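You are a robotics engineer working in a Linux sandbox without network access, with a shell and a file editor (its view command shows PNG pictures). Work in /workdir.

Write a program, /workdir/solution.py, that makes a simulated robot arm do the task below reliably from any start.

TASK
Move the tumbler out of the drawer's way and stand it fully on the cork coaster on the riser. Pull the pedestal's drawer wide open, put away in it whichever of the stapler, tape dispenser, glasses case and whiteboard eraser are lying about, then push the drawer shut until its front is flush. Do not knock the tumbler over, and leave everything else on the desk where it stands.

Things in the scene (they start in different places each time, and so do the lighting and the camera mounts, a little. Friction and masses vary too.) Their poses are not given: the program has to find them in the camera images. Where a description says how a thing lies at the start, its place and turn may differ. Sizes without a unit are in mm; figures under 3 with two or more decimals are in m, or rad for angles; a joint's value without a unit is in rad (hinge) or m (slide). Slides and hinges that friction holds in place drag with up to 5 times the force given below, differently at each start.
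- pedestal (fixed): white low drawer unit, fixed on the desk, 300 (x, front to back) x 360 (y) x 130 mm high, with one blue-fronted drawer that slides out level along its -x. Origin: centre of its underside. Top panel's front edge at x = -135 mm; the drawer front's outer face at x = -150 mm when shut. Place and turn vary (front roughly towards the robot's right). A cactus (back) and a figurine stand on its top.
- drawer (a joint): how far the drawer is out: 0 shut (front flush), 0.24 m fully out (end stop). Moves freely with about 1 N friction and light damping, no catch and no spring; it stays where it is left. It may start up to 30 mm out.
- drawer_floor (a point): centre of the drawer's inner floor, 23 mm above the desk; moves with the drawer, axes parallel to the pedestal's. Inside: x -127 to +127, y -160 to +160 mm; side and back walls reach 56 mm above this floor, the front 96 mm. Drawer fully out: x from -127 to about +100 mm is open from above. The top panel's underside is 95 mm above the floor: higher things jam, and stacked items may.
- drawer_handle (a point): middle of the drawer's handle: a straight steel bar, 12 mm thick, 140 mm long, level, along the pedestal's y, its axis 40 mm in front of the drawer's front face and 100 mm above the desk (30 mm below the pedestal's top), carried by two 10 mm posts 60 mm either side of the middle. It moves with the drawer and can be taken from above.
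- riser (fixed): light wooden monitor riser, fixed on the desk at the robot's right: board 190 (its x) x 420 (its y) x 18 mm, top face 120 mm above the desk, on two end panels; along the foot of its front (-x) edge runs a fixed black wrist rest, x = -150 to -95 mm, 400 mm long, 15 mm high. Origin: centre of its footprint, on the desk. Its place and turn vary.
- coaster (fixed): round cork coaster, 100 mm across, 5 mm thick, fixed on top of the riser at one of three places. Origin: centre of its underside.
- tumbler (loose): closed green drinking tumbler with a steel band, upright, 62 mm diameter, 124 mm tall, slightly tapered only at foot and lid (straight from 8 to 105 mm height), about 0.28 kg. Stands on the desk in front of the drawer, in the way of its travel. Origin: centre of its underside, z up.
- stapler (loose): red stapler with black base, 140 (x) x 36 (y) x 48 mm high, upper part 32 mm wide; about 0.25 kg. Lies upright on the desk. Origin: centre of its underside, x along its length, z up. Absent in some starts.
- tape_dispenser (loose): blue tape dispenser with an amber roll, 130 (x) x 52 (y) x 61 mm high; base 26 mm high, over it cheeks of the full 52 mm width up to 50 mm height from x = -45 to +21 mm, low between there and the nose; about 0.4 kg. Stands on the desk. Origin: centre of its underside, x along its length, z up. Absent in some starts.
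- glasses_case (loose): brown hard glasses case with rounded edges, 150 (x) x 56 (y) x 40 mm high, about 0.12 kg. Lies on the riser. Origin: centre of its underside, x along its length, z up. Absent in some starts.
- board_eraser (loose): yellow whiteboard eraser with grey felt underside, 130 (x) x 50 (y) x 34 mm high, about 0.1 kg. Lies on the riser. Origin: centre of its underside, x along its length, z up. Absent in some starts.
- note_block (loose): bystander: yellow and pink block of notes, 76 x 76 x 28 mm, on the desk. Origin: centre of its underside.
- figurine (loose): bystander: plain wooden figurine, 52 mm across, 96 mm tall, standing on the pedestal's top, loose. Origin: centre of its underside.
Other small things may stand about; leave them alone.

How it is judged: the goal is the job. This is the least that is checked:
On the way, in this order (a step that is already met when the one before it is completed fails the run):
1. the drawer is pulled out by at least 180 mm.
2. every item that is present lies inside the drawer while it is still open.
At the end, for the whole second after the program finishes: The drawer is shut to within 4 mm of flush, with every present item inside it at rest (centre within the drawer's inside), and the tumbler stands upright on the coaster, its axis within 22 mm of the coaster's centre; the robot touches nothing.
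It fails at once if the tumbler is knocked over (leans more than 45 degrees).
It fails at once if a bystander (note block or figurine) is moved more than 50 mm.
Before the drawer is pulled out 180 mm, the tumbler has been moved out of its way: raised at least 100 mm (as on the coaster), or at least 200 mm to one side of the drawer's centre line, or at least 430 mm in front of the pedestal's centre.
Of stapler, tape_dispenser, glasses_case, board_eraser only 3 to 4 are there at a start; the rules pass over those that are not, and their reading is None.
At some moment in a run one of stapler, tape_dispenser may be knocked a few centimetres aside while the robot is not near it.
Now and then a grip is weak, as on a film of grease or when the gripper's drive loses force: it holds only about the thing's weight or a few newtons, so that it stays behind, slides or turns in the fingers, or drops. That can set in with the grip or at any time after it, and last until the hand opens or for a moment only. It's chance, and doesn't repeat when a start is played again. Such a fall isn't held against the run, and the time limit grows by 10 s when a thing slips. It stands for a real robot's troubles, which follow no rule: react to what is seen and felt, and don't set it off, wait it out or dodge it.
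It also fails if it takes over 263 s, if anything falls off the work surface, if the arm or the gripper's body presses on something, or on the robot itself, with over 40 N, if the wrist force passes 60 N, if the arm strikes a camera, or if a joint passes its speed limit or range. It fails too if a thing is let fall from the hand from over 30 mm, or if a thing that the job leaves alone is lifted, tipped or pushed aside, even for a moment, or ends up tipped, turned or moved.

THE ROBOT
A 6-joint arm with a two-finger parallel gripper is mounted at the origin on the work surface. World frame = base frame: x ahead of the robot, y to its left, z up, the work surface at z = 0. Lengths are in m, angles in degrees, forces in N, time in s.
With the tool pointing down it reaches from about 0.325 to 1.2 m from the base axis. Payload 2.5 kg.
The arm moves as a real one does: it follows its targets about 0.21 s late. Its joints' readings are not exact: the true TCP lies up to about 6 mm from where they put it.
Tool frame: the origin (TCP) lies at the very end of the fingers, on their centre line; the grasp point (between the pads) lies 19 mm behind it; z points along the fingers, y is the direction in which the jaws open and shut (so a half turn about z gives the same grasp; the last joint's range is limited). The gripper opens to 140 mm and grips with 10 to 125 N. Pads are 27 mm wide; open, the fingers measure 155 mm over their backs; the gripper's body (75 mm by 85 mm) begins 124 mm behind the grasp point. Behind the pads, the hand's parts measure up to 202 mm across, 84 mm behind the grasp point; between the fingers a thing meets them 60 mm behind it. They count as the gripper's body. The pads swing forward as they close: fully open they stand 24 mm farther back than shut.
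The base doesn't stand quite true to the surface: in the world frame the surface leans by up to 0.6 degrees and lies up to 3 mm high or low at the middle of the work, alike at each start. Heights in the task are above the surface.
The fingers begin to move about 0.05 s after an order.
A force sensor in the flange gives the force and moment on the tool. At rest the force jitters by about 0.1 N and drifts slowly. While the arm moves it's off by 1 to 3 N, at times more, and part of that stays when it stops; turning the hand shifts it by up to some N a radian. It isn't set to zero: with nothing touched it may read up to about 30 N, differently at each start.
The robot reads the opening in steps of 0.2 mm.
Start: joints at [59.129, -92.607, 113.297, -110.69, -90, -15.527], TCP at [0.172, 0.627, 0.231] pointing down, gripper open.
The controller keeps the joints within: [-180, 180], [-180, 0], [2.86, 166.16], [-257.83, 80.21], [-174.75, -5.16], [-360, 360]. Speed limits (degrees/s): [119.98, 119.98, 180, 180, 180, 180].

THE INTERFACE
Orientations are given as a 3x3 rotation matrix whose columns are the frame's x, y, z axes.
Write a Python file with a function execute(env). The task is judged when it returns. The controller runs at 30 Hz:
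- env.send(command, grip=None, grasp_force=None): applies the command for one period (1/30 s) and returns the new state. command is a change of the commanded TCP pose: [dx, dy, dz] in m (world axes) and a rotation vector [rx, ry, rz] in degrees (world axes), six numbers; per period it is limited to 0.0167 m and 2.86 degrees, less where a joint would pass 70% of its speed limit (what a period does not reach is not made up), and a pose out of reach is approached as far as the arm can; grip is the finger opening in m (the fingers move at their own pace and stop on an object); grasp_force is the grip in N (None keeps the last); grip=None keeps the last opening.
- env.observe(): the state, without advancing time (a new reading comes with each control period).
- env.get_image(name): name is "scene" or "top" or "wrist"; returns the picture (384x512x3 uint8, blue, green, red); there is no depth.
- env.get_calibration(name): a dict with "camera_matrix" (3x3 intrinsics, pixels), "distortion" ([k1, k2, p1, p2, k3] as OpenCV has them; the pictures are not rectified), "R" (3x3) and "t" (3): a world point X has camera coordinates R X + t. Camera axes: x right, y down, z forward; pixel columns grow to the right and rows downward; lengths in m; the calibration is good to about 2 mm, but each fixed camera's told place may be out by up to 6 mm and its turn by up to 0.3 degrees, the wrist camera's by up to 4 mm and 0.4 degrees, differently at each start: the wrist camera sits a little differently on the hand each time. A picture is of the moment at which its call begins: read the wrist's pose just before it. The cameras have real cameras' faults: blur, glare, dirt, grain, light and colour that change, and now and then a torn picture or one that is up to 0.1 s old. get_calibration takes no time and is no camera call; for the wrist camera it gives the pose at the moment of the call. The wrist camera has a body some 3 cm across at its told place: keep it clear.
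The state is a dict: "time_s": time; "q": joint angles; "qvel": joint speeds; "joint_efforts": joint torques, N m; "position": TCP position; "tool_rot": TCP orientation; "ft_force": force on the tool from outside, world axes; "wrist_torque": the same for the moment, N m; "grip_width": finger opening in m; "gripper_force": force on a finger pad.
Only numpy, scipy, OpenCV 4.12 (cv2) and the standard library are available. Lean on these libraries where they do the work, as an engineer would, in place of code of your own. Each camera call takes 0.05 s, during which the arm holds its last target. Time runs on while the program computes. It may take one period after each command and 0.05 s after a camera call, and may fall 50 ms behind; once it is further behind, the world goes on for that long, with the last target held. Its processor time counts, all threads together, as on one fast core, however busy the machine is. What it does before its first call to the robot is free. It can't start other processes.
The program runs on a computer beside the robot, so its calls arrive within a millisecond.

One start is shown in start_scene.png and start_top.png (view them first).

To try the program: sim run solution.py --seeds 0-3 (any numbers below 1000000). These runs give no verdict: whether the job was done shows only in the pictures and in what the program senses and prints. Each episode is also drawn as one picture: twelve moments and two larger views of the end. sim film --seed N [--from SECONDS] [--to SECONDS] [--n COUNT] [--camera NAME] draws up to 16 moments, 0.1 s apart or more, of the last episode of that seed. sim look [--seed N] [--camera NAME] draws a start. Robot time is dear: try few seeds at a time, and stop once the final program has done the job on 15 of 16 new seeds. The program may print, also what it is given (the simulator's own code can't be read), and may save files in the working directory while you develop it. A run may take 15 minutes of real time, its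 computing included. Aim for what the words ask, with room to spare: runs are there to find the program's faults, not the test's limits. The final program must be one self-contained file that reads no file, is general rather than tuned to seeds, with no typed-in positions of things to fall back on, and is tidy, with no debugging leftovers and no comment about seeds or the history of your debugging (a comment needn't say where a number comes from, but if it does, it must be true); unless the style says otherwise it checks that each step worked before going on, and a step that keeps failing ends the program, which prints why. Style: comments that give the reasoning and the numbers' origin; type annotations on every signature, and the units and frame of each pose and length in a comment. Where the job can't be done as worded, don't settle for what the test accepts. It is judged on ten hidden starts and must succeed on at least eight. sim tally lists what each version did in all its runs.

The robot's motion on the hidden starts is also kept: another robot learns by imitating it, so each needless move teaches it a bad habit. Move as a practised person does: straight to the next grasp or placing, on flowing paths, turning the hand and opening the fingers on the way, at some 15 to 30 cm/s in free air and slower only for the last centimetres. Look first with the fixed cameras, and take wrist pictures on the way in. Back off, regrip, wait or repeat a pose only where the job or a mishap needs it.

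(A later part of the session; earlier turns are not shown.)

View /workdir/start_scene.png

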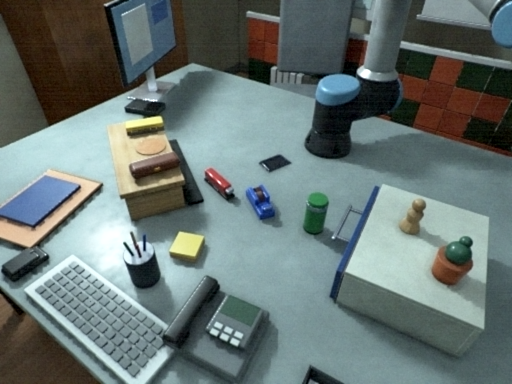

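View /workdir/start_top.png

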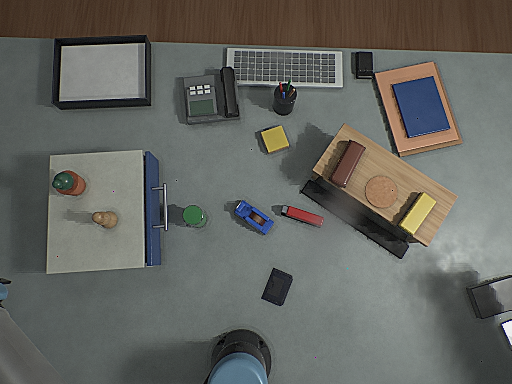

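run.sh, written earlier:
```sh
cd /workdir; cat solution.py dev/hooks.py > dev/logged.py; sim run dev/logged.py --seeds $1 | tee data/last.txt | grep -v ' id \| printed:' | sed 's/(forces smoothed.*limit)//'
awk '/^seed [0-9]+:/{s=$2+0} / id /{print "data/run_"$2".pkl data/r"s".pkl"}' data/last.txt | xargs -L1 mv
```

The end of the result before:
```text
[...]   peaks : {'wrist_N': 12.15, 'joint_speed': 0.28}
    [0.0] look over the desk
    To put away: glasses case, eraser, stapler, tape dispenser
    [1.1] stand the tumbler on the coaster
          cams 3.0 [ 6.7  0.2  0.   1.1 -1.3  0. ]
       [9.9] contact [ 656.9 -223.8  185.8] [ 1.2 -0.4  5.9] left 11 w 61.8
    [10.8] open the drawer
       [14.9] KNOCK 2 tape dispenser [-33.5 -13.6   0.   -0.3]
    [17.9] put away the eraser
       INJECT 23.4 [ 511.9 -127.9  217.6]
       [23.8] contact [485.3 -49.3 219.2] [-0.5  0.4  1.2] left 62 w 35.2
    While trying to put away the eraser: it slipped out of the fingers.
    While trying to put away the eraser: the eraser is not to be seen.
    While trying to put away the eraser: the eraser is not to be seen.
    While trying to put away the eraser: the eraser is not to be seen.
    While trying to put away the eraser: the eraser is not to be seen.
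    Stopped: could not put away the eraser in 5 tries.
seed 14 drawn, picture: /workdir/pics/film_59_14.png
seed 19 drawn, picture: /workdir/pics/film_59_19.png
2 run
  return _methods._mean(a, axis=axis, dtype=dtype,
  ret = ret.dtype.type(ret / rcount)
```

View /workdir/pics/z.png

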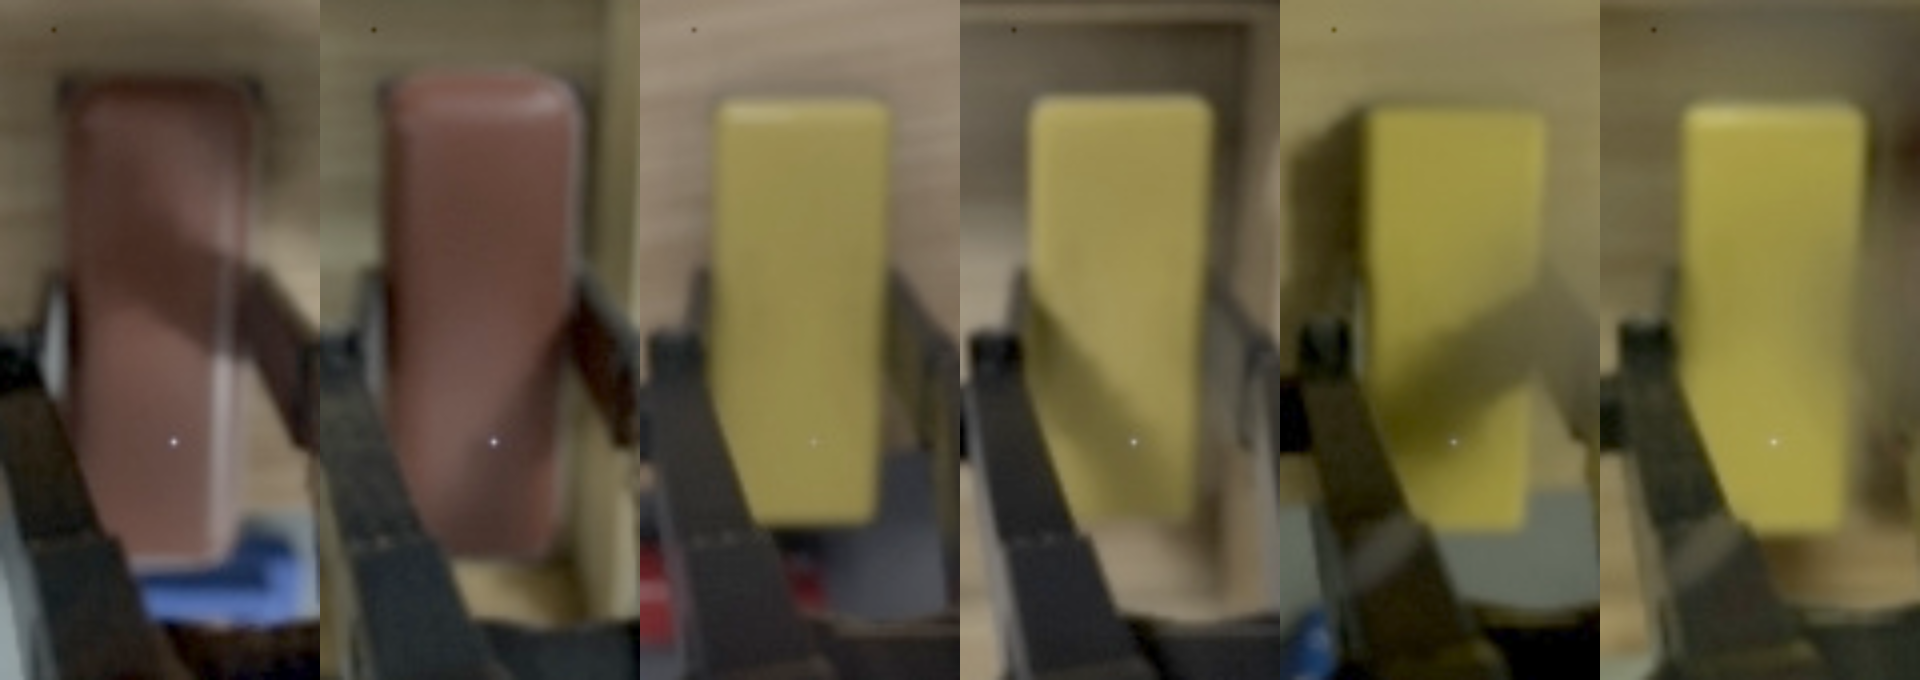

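```bash
cd /workdir; cat > dev/drop.py <<'E'
import pickle,sys,os; sys.path.insert(0,'.')
from solution import *
from ld import load
T=[]
for a in sys.argv[1:]:
    s,t=a.split(':');log,ims,fits=load(s)
    I=[m for m in ims if m[1]['time_s']>float(t)];k=[m[0] for m in I].index('top')
    T.append(np.hstack([cv2.resize(x,(640,480),interpolation=cv2.INTER_CUBIC) for x in (I[k-1][3][40:310,80:440],I[k][3][110:290,130:370],I[k+3][3][120:300,140:380])]))
cv2.imwrite('pics/z.png',(255*(np.vstack(T)/255)**.75).astype('uint8'))
E
python3 dev/drop.py 14:25.2 14:42.2 14:47 19:24
```

View /workdir/pics/z.png

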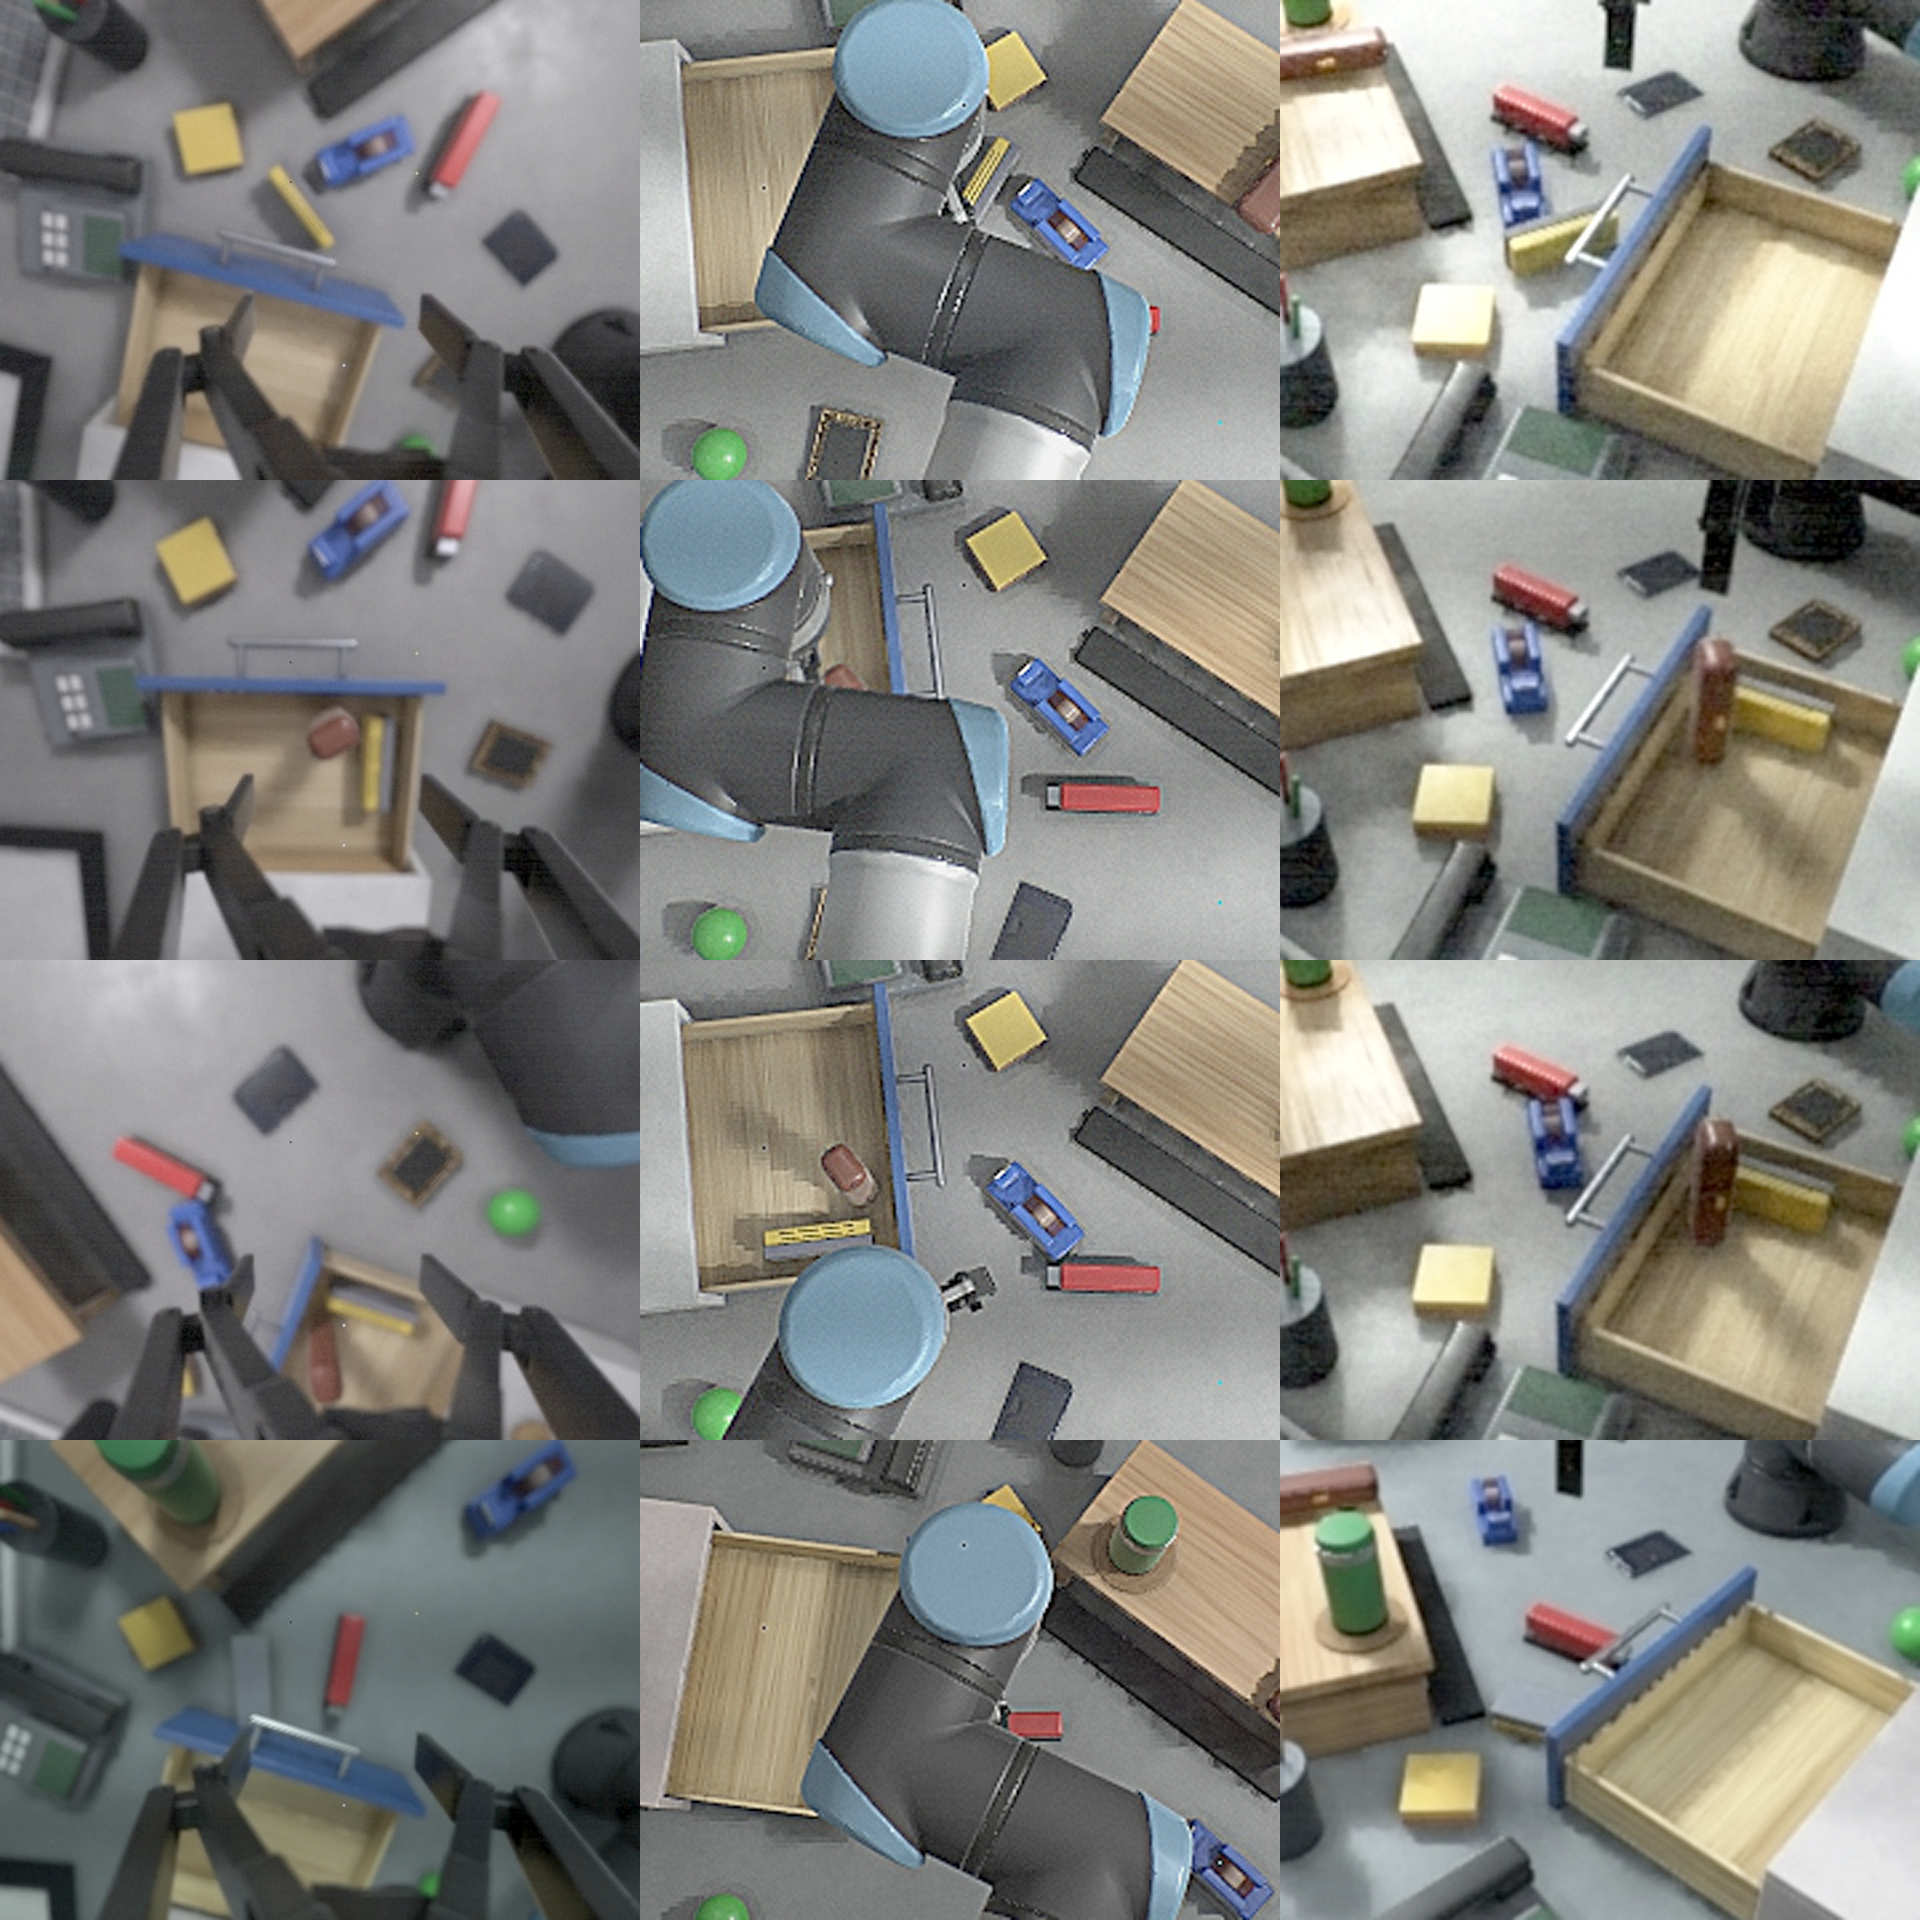

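```bash
cd /workdir; cp data/r14.pkl data/ri14.pkl; cp data/r19.pkl data/ri19.pkl; PYTHONPATH=dev python3 - <<'E'
from ed import Ed
with Ed() as r:
    r.between("def end_profile(","def judge(",'''def end_offset(view: View, thing: Thing, inward: float) -> float:
    """How far in from where its pose puts it a thing's -x end shows, from -10 mm to `inward`."""
    hull = LID.hull if thing.kind is TUMBLER else thing.kind.hull
    end = hull[hull[:, 0] < hull[:, 0].min() + 0.001]
    offsets = np.arange(-0.010, inward, 0.001)
    # Three lines along its top, on the side that the finger's link leaves in view.
    grid = list(product(end[0, 0] + offsets, end[:, 1].mean() - np.arange(3) * 0.004, [end[:, 2].max()]))
    colours = sample(view.log, view.project(to_world(thing.pose, grid)).reshape(-1, 3, 2)).mean(axis=1)
    return float(offsets[np.argmax(gaussian_filter1d(colours @ thing.kind.colour, 2, order=1, mode="nearest"))])


''')
    r("self.seated = np.zeros(0)       # the load's `end_profile`","self.seated = 0.0               # the load's `end_offset`")
    r("self.seated = self.look_at_load()","self.seated = self.look_at_load(0.015)")
    r('''self) -> Array:
        """The load's `end_profile`''','''self, inward: float) -> float:
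        """The load's `end_offset`''')
    r("end_profile(view, Thing(self.load.kind, shifted(self.robot.pose, *self.load.pose)))","end_offset(view, Thing(self.load.kind, shifted(self.robot.pose, *self.load.pose)), inward)")
    r('''        match = np.correlate(self.look_at_load(), self.seated, "full")
        return 1.5 * abs(np.argmax(match) - match.size // 2) / 1000''','''        return 1.5 * abs(self.look_at_load(0.04) - self.seated)''')
    r("self.sag() > 0.005","self.sag() > 0.0065")
    r("0.010, 0.032), faintest=0.03)\n",'''0.010, 0.032), faintest=0.03)
# Upside down, the eraser shows only its felt, which is a little bluer than the desk.
FELT_UP = Kind("eraser", ERASER.size, BLUE, box(0.130, 0.050, 0.024, 0.034), (-1.0, 1.0), 0.02)
''')
    r.between("    def find_fallen","    # Regions.",'''    def find_fallen(self, views: Sequence[View], thing: Thing, near: Array) -> None:
        """Find a thing anew about a point, whichever way up; the first view is the wrist's."""
        for view, other in product(views, (self.tumbler, self.notes, self.front, *self.items, *self.stored)):
            if other is not thing:
                view.hide(to_world(other.pose, other.kind.hull))
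        ways_up = [[thing.kind]]
        if thing is not self.tumbler:
            ways_up[0] += rolled(thing.kind)
        if thing.kind is ERASER:
            ways_up.append([FELT_UP])  # faint and easily mistaken, so tried only if no yellow shows
        for kinds in ways_up:
            finds = [locate(views[:1], kind, at_height(near, level), 0.22, region)
                     for kind, (level, region) in product(kinds, self.levels())]
            # One view hardly tells how it lies or whether it is on top of something; all three do.
            # The plainest reading is kept unless another fits clearly better.
            rated = []
            for (found, _), lift in product(sorted(finds, key=lambda find: -find[1])[:3], (0.0, 0.02, 0.04)):
                raised, rating = judge(views, Thing(found.kind, shifted(found.pose, z=lift)), together=True)
                if fit(views[:1], raised)[1] > 0.6 and (raised.pose[2] > 0 or self.is_bare(solid(raised), 0.0)
                                                        or found.kind is not FELT_UP):
                    rated.append((rating * (0.75 if lift else 1.0) * (1.0 if found.kind is kinds[0] else 0.9), raised))
            rating, best = max(rated, key=lambda pair: pair[0], default=(0.0, thing))
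            if rating > kinds[0].faintest / 2:
                thing.kind, thing.pose = best.kind, best.pose
                return
        raise Mishap(f"the {thing.kind.name} is not to be seen lying in a way that it can be taken")

''')
    r('''there: Solid) -> bool:
        """Whether the desk under a solid, and a finger's room about it, was free''','''there: Solid, margin: float = 0.02) -> bool:
        """Whether the desk under a solid, and `margin` about it, was free''')
    r("there.radius + 0.02","there.radius + margin")
E
cat > dev/dim.py <<'E'
import pickle,sys,time; sys.path.insert(0,'.')
from solution import *
import solution
from ld import load
np.set_printoptions(precision=3,suppress=True)
J=solution.judge
def j(v,t,together=False):
    r=J(v,t,together)
    if together: print('   ',t.kind.size,t.kind.colour,r[0].pose,f'{r[1]:.3f}',fit(v[:1],r[0])[1])
    return r
solution.judge=j
for s,t,name in (('i14',25.2,'eraser'),('i14',42.2,'glasses case'),('i14',47,'glasses case'),('i19',24,'eraser')):
    log,ims,fits=load(s)
    mk=lambda L:View(np.median([m[3] for m in L],0).astype('uint8'),L[0][2])
    D=Desk([mk(ims[:3]),mk(ims[3:6])]);D.tumbler.pose=shifted(D.coaster.pose,z=.005)
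    I=[m for m in ims if m[1]['time_s']>t];k=[m[0] for m in I].index('top')
    V=[mk(I[k-1:k]),mk(I[k:k+3]),mk(I[k+3:k+6])];D.find_drawer(V[0]);print(s,t,D.out)
    th=[i for i in D.items if i.kind.name==name][0];t0=time.time()
    D.note_knocks(V,[i for i in D.items if i is not th])
    try:D.find_fallen(V,th,np.append(I[k][1]['position'],0));print(th.kind.size,th.pose,time.time()-t0)
    except Mishap as e:print(e)
E
python3 dev/dim.py
```

```text
i14 25.2 0.23553697330593906
    (0.13, 0.034, 0.05) (-0.5, 1.0, -0.5) [ 0.559 -0.028  0.     2.613] 0.083 1.0
    (0.13, 0.034, 0.05) (-0.5, 1.0, -0.5) [ 0.558 -0.029  0.02   2.611] 0.054 0.875
    (0.13, 0.034, 0.05) (-0.5, 1.0, -0.5) [ 0.554 -0.028  0.04   2.617] 0.044 0.8375
    (0.13, 0.034, 0.05) (-0.5, 1.0, -0.5) [ 0.555 -0.035  0.     2.613] 0.081 0.9875
    (0.13, 0.034, 0.05) (-0.5, 1.0, -0.5) [ 0.554 -0.036  0.02   2.611] 0.059 0.875
    (0.13, 0.034, 0.05) (-0.5, 1.0, -0.5) [ 0.55  -0.035  0.04   2.617] 0.044 0.825
    (0.13, 0.034, 0.05) (-0.5, 1.0, -0.5) [0.399 0.128 0.023 1.71 ] 0.010 0.6923076923076923
    (0.13, 0.034, 0.05) (-0.5, 1.0, -0.5) [0.406 0.128 0.043 1.664] 0.005 0.7058823529411765
    (0.13, 0.034, 0.05) (-0.5, 1.0, -0.5) [0.412 0.117 0.063 1.74 ] 0.002 0.5932203389830508
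(0.13, 0.034, 0.05) [ 0.559 -0.028  0.     2.613] 0.8913297653198242
i14 42.2 0.2338644157213289
    (0.15, 0.04, 0.056) (0.3, -1.0, 0.65) [0.467 0.098 0.023 0.826] 0.047 0.6862745098039216
    (0.15, 0.04, 0.056) (0.3, -1.0, 0.65) [0.469 0.092 0.043 0.805] 0.027 0.5818181818181818
    (0.15, 0.04, 0.056) (0.3, -1.0, 0.65) [0.465 0.093 0.063 0.638] 0.016 0.5263157894736842
    (0.15, 0.04, 0.056) (0.3, -1.0, 0.65) [0.467 0.098 0.023 0.826] 0.047 0.6862745098039216
    (0.15, 0.04, 0.056) (0.3, -1.0, 0.65) [0.469 0.092 0.043 0.805] 0.027 0.5818181818181818
    (0.15, 0.04, 0.056) (0.3, -1.0, 0.65) [0.465 0.093 0.063 0.638] 0.016 0.5263157894736842
    (0.15, 0.04, 0.056) (0.3, -1.0, 0.65) [0.335 0.208 0.    2.419] 0.003 0.6625
    (0.15, 0.04, 0.056) (0.3, -1.0, 0.65) [0.348 0.198 0.02  2.427] 0.004 0.6875
    (0.15, 0.04, 0.056) (0.3, -1.0, 0.65) [0.354 0.193 0.04  2.441] 0.005 0.6875
(0.15, 0.04, 0.056) [0.467 0.098 0.023 0.826] 0.8802201747894287
i14 47 0.23424826748233962
    (0.15, 0.04, 0.056) (0.3, -1.0, 0.65) [0.529 0.129 0.023 0.624] 0.063 0.9242424242424242
    (0.15, 0.04, 0.056) (0.3, -1.0, 0.65) [0.514 0.119 0.043 0.636] 0.060 0.8571428571428571
    (0.15, 0.04, 0.056) (0.3, -1.0, 0.65) [0.531 0.132 0.063 0.594] 0.023 0.6756756756756757
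    (0.15, 0.04, 0.056) (0.3, -1.0, 0.65) [0.529 0.129 0.023 0.624] 0.063 0.9242424242424242
    (0.15, 0.04, 0.056) (0.3, -1.0, 0.65) [0.514 0.119 0.043 0.636] 0.060 0.8571428571428571
    (0.15, 0.04, 0.056) (0.3, -1.0, 0.65) [0.531 0.132 0.063 0.594] 0.023 0.6756756756756757
    (0.15, 0.056, 0.04) (0.3, -1.0, 0.65) [0.545 0.135 0.023 0.66 ] 0.024 0.6875
    (0.15, 0.056, 0.04) (0.3, -1.0, 0.65) [0.532 0.124 0.043 0.655] 0.013 0.6065573770491803
    (0.15, 0.056, 0.04) (0.3, -1.0, 0.65) [0.537 0.129 0.063 0.602] 0.003 0.5538461538461539
(0.15, 0.04, 0.056) [0.529 0.129 0.023 0.624] 0.9881668090820312
i19 24 0.23825405607206288
    (0.13, 0.05, 0.034) (-0.5, 1.0, -0.5) [0.645 0.087 0.023 1.148] 0.008 0.696969696969697
    (0.13, 0.05, 0.034) (-0.5, 1.0, -0.5) [0.638 0.076 0.043 1.142] 0.006 0.6153846153846154
    (0.13, 0.05, 0.034) (-0.5, 1.0, -0.5) [0.634 0.068 0.063 1.169] 0.002 0.4523809523809524
    (0.13, 0.034, 0.05) (-0.5, 1.0, -0.5) [0.644 0.065 0.023 1.069] 0.006 0.7368421052631579
    (0.13, 0.034, 0.05) (-0.5, 1.0, -0.5) [0.636 0.055 0.043 1.068] 0.002 0.725
    (0.13, 0.034, 0.05) (-0.5, 1.0, -0.5) [0.633 0.051 0.063 1.064] 0.001 0.5238095238095238
    (0.13, 0.034, 0.05) (-0.5, 1.0, -0.5) [0.656 0.066 0.023 1.263] 0.001 0.625
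    (0.13, 0.034, 0.05) (-0.5, 1.0, -0.5) [0.644 0.065 0.043 1.438] 0.004 0.6428571428571429
    (0.13, 0.034, 0.05) (-0.5, 1.0, -0.5) [0.646 0.065 0.063 1.367] 0.000 0.5454545454545454
    (0.13, 0.05, 0.034) (1.0, 0.0, -1.0) [0.334 0.034 0.    2.619] 0.000 0.4027777777777778
    (0.13, 0.05, 0.034) (1.0, 0.0, -1.0) [0.354 0.035 0.02  2.702] 0.000 0.48333333333333334
    (0.13, 0.05, 0.034) (1.0, 0.0, -1.0) [0.35  0.028 0.04  2.854] 0.000 0.4915254237288136
    (0.13, 0.05, 0.034) (1.0, 0.0, -1.0) [ 0.481 -0.031  0.12  -0.131] -0.000 0.49295774647887325
    (0.13, 0.05, 0.034) (1.0, 0.0, -1.0) [ 0.485 -0.037  0.14   0.009] -0.000 0.30434782608695654
    (0.13, 0.05, 0.034) (1.0, 0.0, -1.0) [ 0.51  -0.045  0.16  -0.146] -0.000 0.4722222222222222
    (0.13, 0.05, 0.034) (1.0, 0.0, -1.0) [ 0.485 -0.052  0.023  0.009] -0.000 0.25
    (0.13, 0.05, 0.034) (1.0, 0.0, -1.0) [ 0.465 -0.053  0.043  0.021] -0.000 0.3157894736842105
    (0.13, 0.05, 0.034) (1.0, 0.0, -1.0) [ 0.479 -0.044  0.063  0.102] -0.000 0.2459016393442623
the eraser is not to be seen lying in a way that it can be taken
```

```bash
cd /workdir; cat >> dev/dim.py <<'E'
v=V[0]
for col in ((1,0,-1),(1,-1,0),(1,-.6,-.4),(1,-.8,0)):
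    k=replace(FELT_UP,colour=col);p=search(v,k,np.append(I[0][1]['position'][:2],[0,0]),.22,D.on_desk);q,sh=fit([v],Thing(k,p),.02);print(col,p,sh,contrast(v,Thing(k,q)),J(V,Thing(k,q),True)[1],D.is_bare(solid(Thing(k,q)),0))
cv2.imwrite('pics/z.png',np.hstack([v.score(replace(FELT_UP,colour=c))*v.usable*600+128 for c in ((1,0,-1),(1,-1,0),(1,-.8,0))]).clip(0,255).astype('uint8'))
E
python3 dev/dim.py | tail -4
```

View /workdir/pics/z.png

```text
(1, 0, -1) [0.329 0.025 0.    2.443] 0.3972602739726027 0.00024981554597616214 8.955506543930391e-05 True
(1, -1, 0) [0.331 0.033 0.    2.618] 0.2972972972972973 -0.0006992859323509031 0.0 True
(1, -0.6, -0.4) [0.329 0.025 0.    2.443] 0.3561643835616438 -0.0006691987067461013 7.208106080455907e-11 True
(1, -0.8, 0) [ 0.587 -0.035  0.     1.745] 0.9375 0.06310291646048427 0.03502800186529774 False
```

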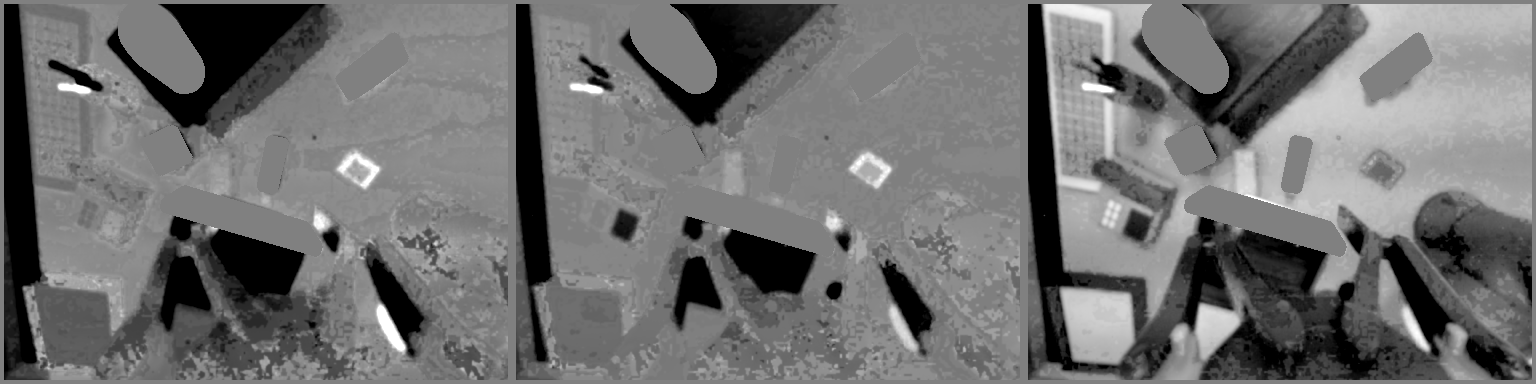

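```bash
cd /workdir; PYTHONPATH=dev python3 - <<'E'
from ed import Ed
with Ed() as r:
    r("its felt, which is a little bluer than the desk.","its felt.")
    r("ERASER.size, BLUE, box","ERASER.size, FELT, box")
    r("WHITE = (0.0","FELT = (1.0, -0.8, 0.0)   # a little bluer and lighter than the desk\nWHITE = (0.0")
    r('''                if fit(views[:1], raised)[1] > 0.6 and (raised.pose[2] > 0 or self.is_bare(solid(raised), 0.0)
                                                        or found.kind is not FELT_UP):''','''                if fit(views[:1], raised)[1] > 0.6:''')
    r('''there: Solid, margin: float = 0.02) -> bool:
        """Whether the desk under a solid, and `margin` about it, was free''','''there: Solid) -> bool:
        """Whether the desk under a solid, and a finger's room about it, was free''')
    r("there.radius + margin","there.radius + 0.02")
    r.between("def rolled(","def displacement",'''def tumbled(kind: Kind) -> list[Kind]:
    """A kind as it is when lying on either of its sides, or standing on end."""
    kinds = []
    for axis, degrees in (("x", -90), ("x", 90), ("y", 90)):
        rotation = Rotation.from_euler(axis, degrees, degrees=True)
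        size = np.abs(rotation.apply(kind.size)).round(4)
        hull = rotation.apply(kind.hull - (0, 0, kind.size[2] / 2)) + (0, 0, size[2] / 2)
        kinds.append(replace(kind, size=tuple(size.tolist()), hull=hull))
    return kinds


''')
    r("+= rolled(","+= tumbled(")
    r("[:3], (0.0, 0.02, 0.04))","[:4], (0.0, 0.02, 0.04))")
    r('''            if rating > kinds[0].faintest / 2:
''','''            if rating > kinds[0].faintest / 2:
                if thing is not self.tumbler and best.kind.size[2] > INSIDE[2]:
                    raise StepFailed(f"the {thing.kind.name} has landed on end, and the hand cannot lay it flat")
''')
    r("is not to be seen lying in a way that it can be taken","is not to be seen")
    r('''        if thing is desk.front:
            desk.find_drawer(views[0])
        else:
''','''        if thing is desk.front or np.linalg.norm(robot.goal[:2] - desk.front.pose[:2]) < 0.2:
            desk.find_drawer(views[0])  # a falling thing may have pushed it
        if thing is not desk.front:
''')
    r('''self.desk.items))

    def move_tumbler''','''self.desk.items))
        if len(self.desk.items) < 3:
            print("There should be at least three items; one may be hidden from the cameras.")

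    def move_tumbler''')
E
sed -i 's/except Mishap as e/except Exception as e/' dev/dim.py; python3 dev/dim.py | grep -v '^    ' | head -8
cat > dev/askew.py <<'E'

_dp=Desk.drawer_place; _st={'n':0}
def _place(s,item):
    p=_dp(s,item)
    if len(s.stored)==2 and not _st['n']: _st['p']=p; return shifted(p,y=-0.042,yaw=0.1)
    return p
Desk.drawer_place=_place
_pa=Job.put_away
def _put(s,item):
    _pa(s,item)
    if len(s.desk.stored)==3 and not _st['n']: _st['n']=1; item.pose=_st['p']
Job.put_away=_put
E
F=' see .*[^E]  \[\|  out \|sag [0134]\.\| front \['
sed 's#dev/hooks.py >#dev/hooks.py dev/askew.py >#' dev/run.sh > dev/runa.sh; bash dev/runa.sh 20 | grep -v "$F"; bash dev/runi.sh 19,23 0.22,0.3,0.08,0.2 | grep -v "$F"; bash dev/run.sh 2 | grep -v "$F"
```

```text
i14 25.2 0.23553697330593906
(0.13, 0.034, 0.05) [ 0.559 -0.028  0.     2.613] 1.25673508644104
i14 42.2 0.2338644157213289
(0.15, 0.04, 0.056) [0.467 0.098 0.023 0.826] 1.228895902633667
i14 47 0.23424826748233962
(0.15, 0.04, 0.056) [0.529 0.129 0.023 0.624] 1.2558653354644775
i19 24 0.23825405607206288
(0.13, 0.05, 0.034) [ 0.582 -0.027  0.     1.777] 1.7460401058197021
seed 20: stopped at 48.61 s: the force at the wrist passed 60 N (48.61 s, 1.37 s of it while the program computed)
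  peaks : {'wrist_N': 64.95, 'joint_speed': 0.34}
    [0.0] look over the desk
    To put away: glasses case, eraser, stapler, tape dispenser
    [1.2] stand the tumbler on the coaster
          cams 0.3 [ 4.2 -7.2  0.   7.5 -4.   0. ]
       [10.9] contact [ 579.4 -350.9  185.5] [0.1 1.  7.4] left 10 w 61.5
    [11.8] open the drawer
    [19.4] put away the glasses case
       [27.8] contact [366.9 278.8  33. ] [-1.  -0.4  5.6] left 11 w 55.3
    [28.7] put away the eraser
       [40.2] contact [441.  270.4  32.6] [-0.6 -2.4  6.7] left 10 w 49.4
    [41.0] put away the tape dispenser
       [48.6] contact [471.2 271.   74.3] [-5.7 -4.6 56.5] left 37 w 51.6
seed 20 drawn, picture: /workdir/pics/film_60_20.png
1 run
seed 19: ran (61.89 s, 6.97 s of it while the program computed)
  peaks : {'wrist_N': 22.37, 'joint_speed': 0.48}
    [0.0] look over the desk
    To put away: glasses case, eraser, stapler, tape dispenser
    [1.2] stand the tumbler on the coaster
          cams 3.1 [ 6.7  0.4  0.   1.1 -1.   0. ]
       [10.1] contact [ 657.5 -224.6  185.6] [0.8 1.  7. ] left 10 w 61.8
    [10.9] open the drawer
       [15.0] KNOCK 2 tape dispenser [-33.7 -13.8   0.   -0.2]
    [18.0] put away the eraser
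       INJECT 23.6 [ 508.6 -119.8  217.6]
       [24.0] contact [482.2 -41.6 219.3] [-0.2 -0.9  0.8] left 61 w 35.2
    While trying to put away the eraser: it slipped out of the fingers.
       [26.7] FOUND eraser (0.13, 0.05, 0.034) [580.9 -25.9   0.   66.7]
       [33.2] contact [401.1 147.7  32.2] [-4.7 -0.3 13.6] left 9 w 49.1
    [34.1] put away the glasses case
       INJECT 40.4 [ 495.5 -134.4  167. ]
       [40.7] contact [491.9 -52.1 165.7] [-0.6 -0.3 -0. ] left 54 w 41.4
    While trying to put away the glasses case: it slipped out of the fingers.
       [43.3] FOUND glasses case (0.15, 0.056, 0.04) [568.3 -42.1   0.   83.9]
       INJECT 47.8 [516.4  79.7 158.6]
       [48.1] contact [493.5 147.4 156.6] [ 0.5  2.1 -0.7] left 30 w 51.3
    While trying to put away the glasses case: it slipped out of the fingers.
       [50.1] KNOCK 3 eraser [-35.2  -8.5   0.  -87.5]
       [50.8] FOUND glasses case (0.15, 0.04, 0.056) [603.5 -28.8   0.  156.9]
       INJECT 56.1 [521.7 160.6 178.1]
       [56.4] contact [494.3 222.9 170.7] [-2.   1.2  1.7] left 28 w 25.5
    While trying to put away the glasses case: it slipped out of the fingers.
       [59.1] FOUND glasses case (0.15, 0.04, 0.056) [600.3 247.6  23.  162.8]
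    While trying to put away the glasses case: there is no room for the fingers beside the glasses case.
       [60.3] FOUND glasses case (0.15, 0.04, 0.056) [600.1 247.   23.  162.8]
    While trying to put away the glasses case: there is no room for the fingers beside the glasses case.
    Stopped: could not put away the glasses case in 5 tries.
seed 23: ran (29.29 s, 2.19 s of it while the program computed)
  peaks : {'wrist_N': 8.76, 'joint_speed': 0.3}
    [0.0] look over the desk
    To put away: glasses case, eraser, stapler, tape dispenser
    [1.1] stand the tumbler on the coaster
          cams -0.4 [ 5.4 -6.4  0.   3.1  3.   0. ]
       [11.1] contact [ 512.9 -475.7  185.8] [ 0.6 -0.3  5.5] left 11 w 61.0
    [12.0] open the drawer
    [19.7] put away the eraser
       INJECT 24.8 [537.7 -97.1 166.8]
       [25.2] contact [490.  -29.  165.8] [-1.9  0.8  0.5] left 60 w 35.2
    While trying to put away the eraser: it slipped out of the fingers.
    Stopped: the eraser has landed on end, and the hand cannot lay it flat.
seed 19 drawn, picture: /workdir/pics/film_62_19.png
seed 23 drawn, picture: /workdir/pics/film_62_23.png
2 run
seed 2: ran (44.3 s, 0.9 s of it while the program computed)
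  peaks : {'wrist_N': 23.77, 'joint_speed': 0.41}
    [0.0] look over the desk
    To put away: glasses case, eraser
    There should be at least three items; one may be hidden from the cameras.
    [1.1] stand the tumbler on the coaster
          cams -0.5 [10.7  0.8  0.   8.5  7.4  0. ]
       [10.8] contact [ 397.3 -371.2  185.5] [0.4 0.  6.9] left 10 w 61.5
    [11.6] open the drawer
    [18.5] put away the glasses case
       [25.7] contact [388.  180.1  28.2] [-0.6  0.3  1.6] left 0 w 55.3
    [26.5] put away the eraser
       [34.5] contact [481.1 158.3  32.8] [-5.8 -1.5 17.4] left 10 w 49.4
    [35.2] shut the drawer
       [41.4] contact [498.8 237.4  82.9] [ -4.6 -12.6   6.4] left 16 w 13.1
    Done.
seed 2 drawn, picture: /workdir/pics/film_63_2.png
1 run
Traceback (most recent call last):
  File "/workdir/dev/dim.py", line 24, in <module>
    k=replace(FELT_UP,colour=col);p=search(v,k,np.append(I[0][1]['position'][:2],[0,0]),.22,D.on_desk);q,sh=fit([v],Thing(k,p),.02);print(col,p,sh,contrast(v,Thing(k,q)),J(V,Thing(k,q),True)[1],D.is_bare(solid(Thing(k,q)),0))
                                                                                                                                                                                                  ~~~~~~~~~^^^^^^^^^^^^^^^^^^^^^
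TypeError: Desk.is_bare() takes 2 positional arguments but 3 were given
```

```bash
cd /workdir; sed -i 's/y=-0.042/y=0.042/' dev/askew.py; PYTHONPATH=dev python3 - <<'E'
from ed import Ed
with Ed() as r:
    r("rating > 1.5 * item.kind.faintest and","rating > max(1.5 * item.kind.faintest, 0.07) and")
E
F=' see .*[^E]  \[\|  out \|sag [0134]\.\| front \['; bash dev/runa.sh 20 | grep -v "$F"; python3 dev/drop.py 23:25.5 19:57
```

View /workdir/pics/z.png

View /workdir/pics/film_63_2.png

```text
seed 20: ran (96.82 s, 3.03 s of it while the program computed)
  peaks : {'wrist_N': 26.68, 'joint_speed': 0.42}
    [0.0] look over the desk
    To put away: glasses case, eraser, stapler, tape dispenser
    [1.2] stand the tumbler on the coaster
          cams 0.2 [ 3.7 -7.7  0.   6.9 -4.5  0. ]
       [10.9] contact [ 579.  -348.   185.4] [0.3 0.4 6.9] left 10 w 61.5
    [11.8] open the drawer
    [19.3] put away the glasses case
       [27.6] contact [373.2 279.8  33. ] [-0.7 -0.9  5.2] left 11 w 55.3
    [28.5] put away the eraser
       [39.9] contact [447.3 271.3  32.6] [-2.  -1.8  8.5] left 10 w 49.4
    [40.8] put away the tape dispenser
       [45.2] WEAK [ 429.1 -168.5   48.3] 0.0 44.1
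    While trying to put away the tape dispenser: it slipped out of the fingers.
       [48.3] FOUND tape dispenser (0.13, 0.052, 0.061) [ 427.5 -168.2    0.    42.7]
       [54.2] sag 19.5
       [57.1] contact [560.9 273.6  42.6] [-7.2 -2.2 16.1] left 10 w 51.3
    [57.9] put away the stapler
       [62.4] KNOCK 2 tape dispenser [40.6  2.8  0.   6. ]
       [62.8] contact [ 306.  -347.    19.2] [-1.3  2.8  7.6] left 59 w 31.5
    [63.5] put away the tape dispenser
       [70.8] contact [518.9 272.7  42.2] [-7.6 -2.8 19.2] left 9 w 51.3
    [71.6] put away the stapler
       [80.6] sag 7.5
       [82.0] contact [590.2 289.2  48.1] [-5.8 -2.6 15.1] left 23 w 31.2
    [82.4] shut the drawer
       [86.3] contact [479.7 119.2  83.1] [ -1.2 -10.5   0.2] left 93 w 13.1
    While trying to shut the drawer: it is still 229 mm out.
       [93.7] contact [474.8 352.3  83. ] [ -2.1 -10.3   5.4] left 15 w 13.1
    Done.
seed 20 drawn, picture: /workdir/pics/film_64_20.png
1 run
```

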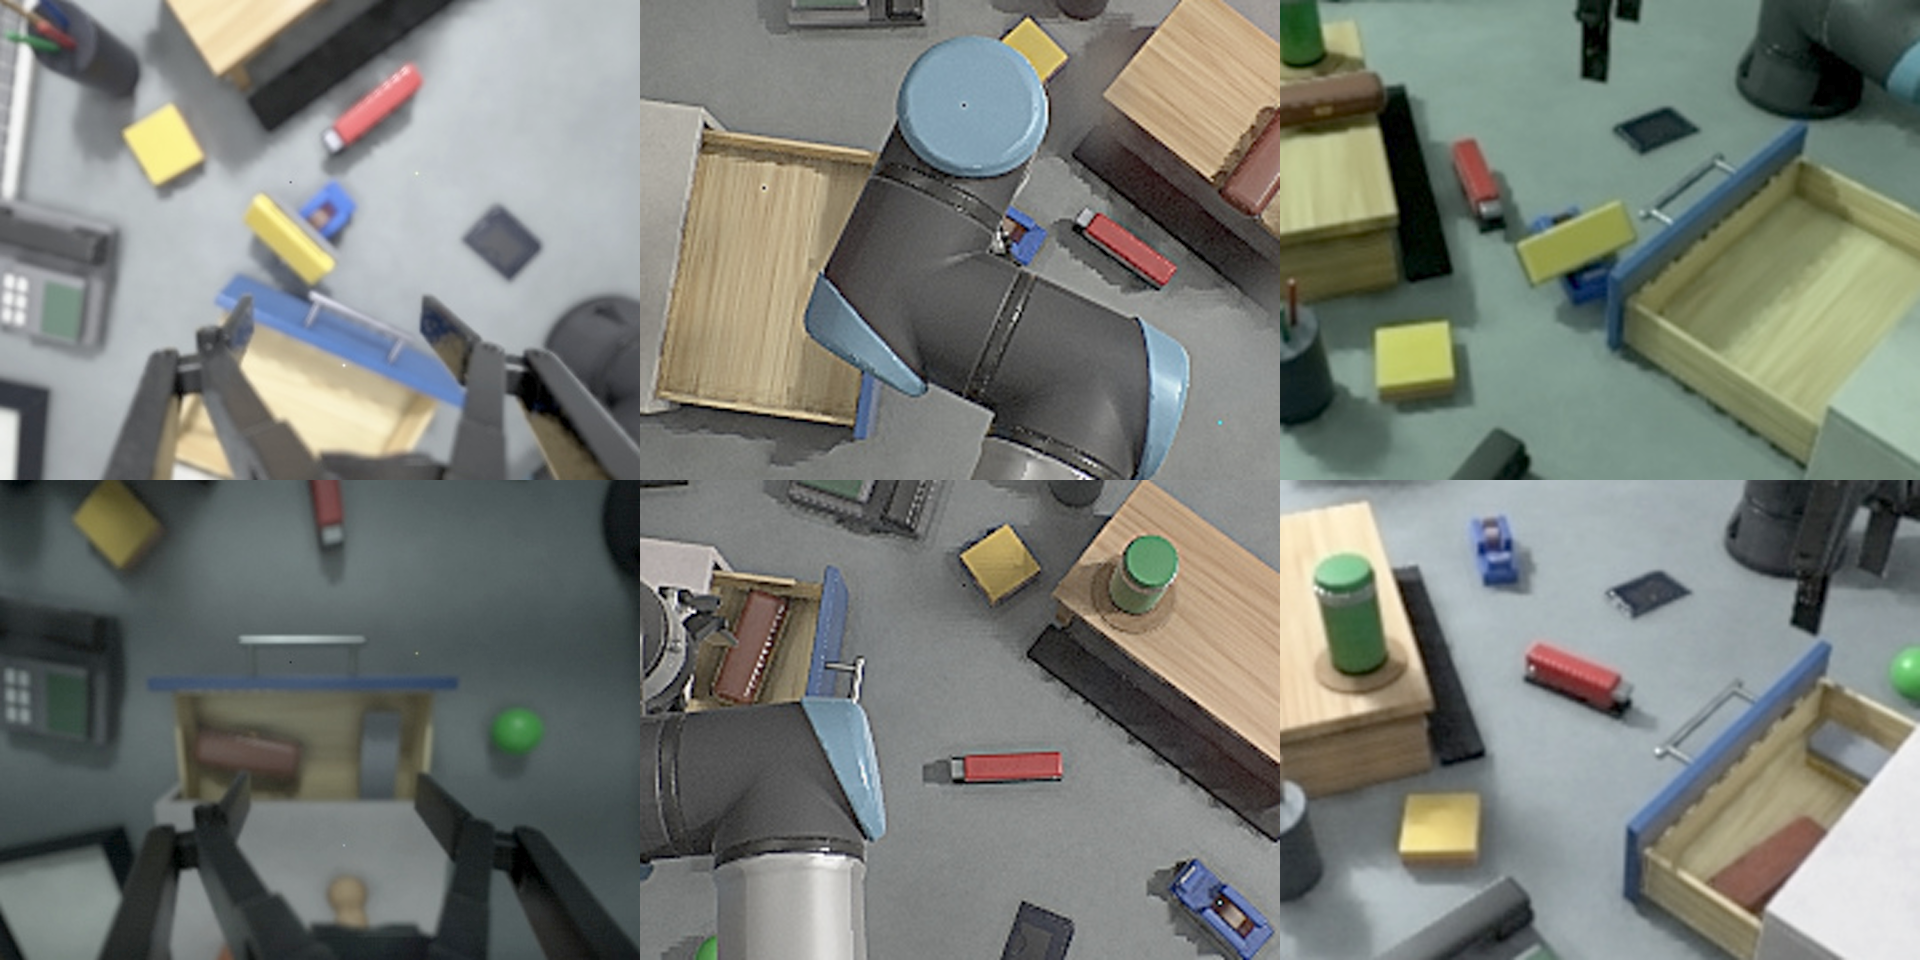

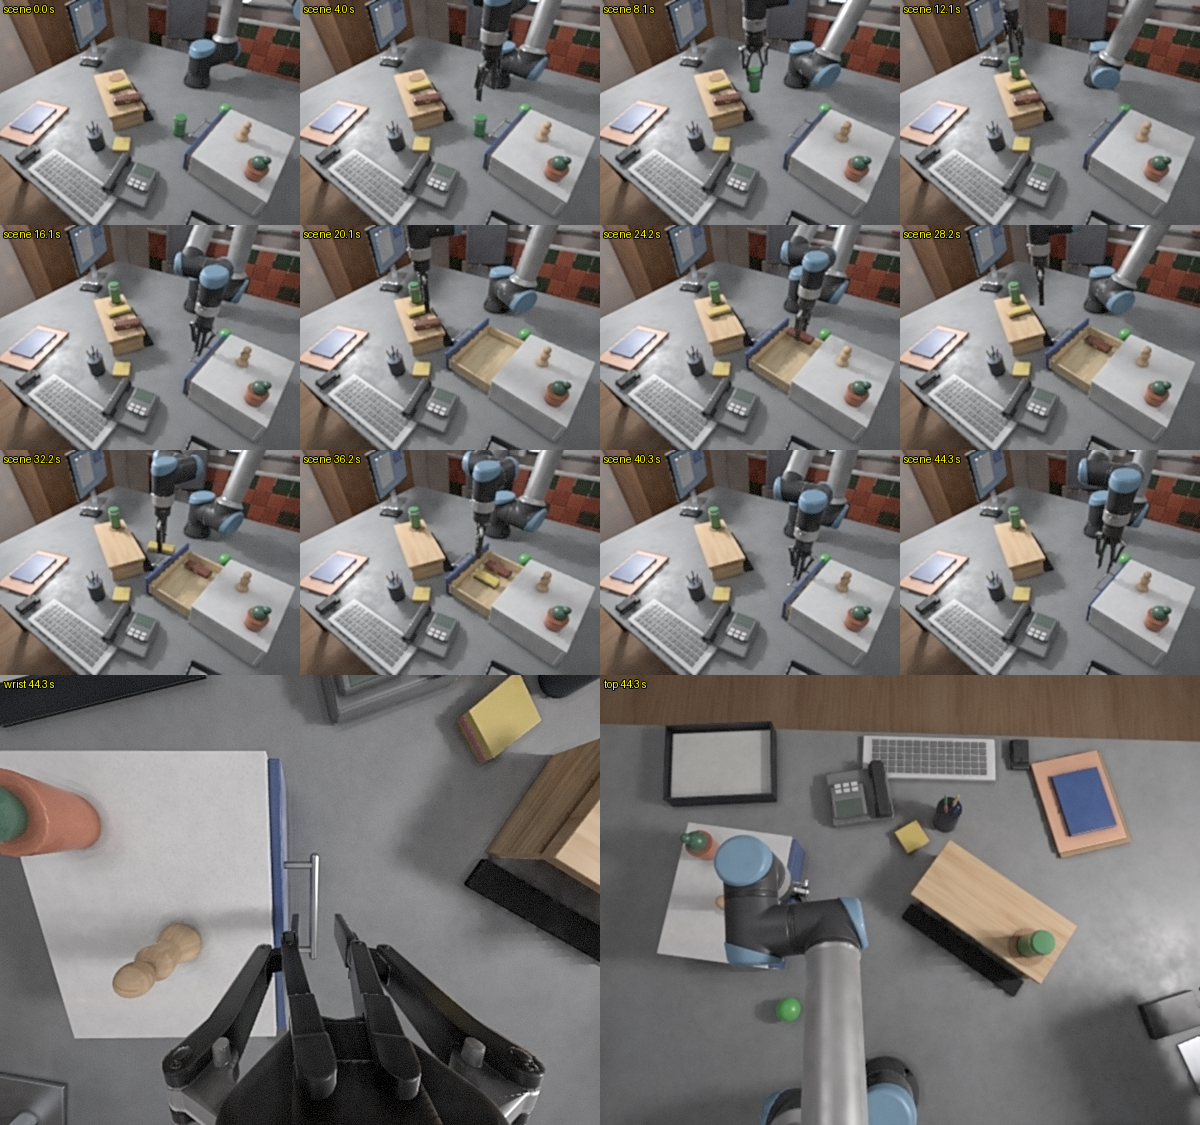

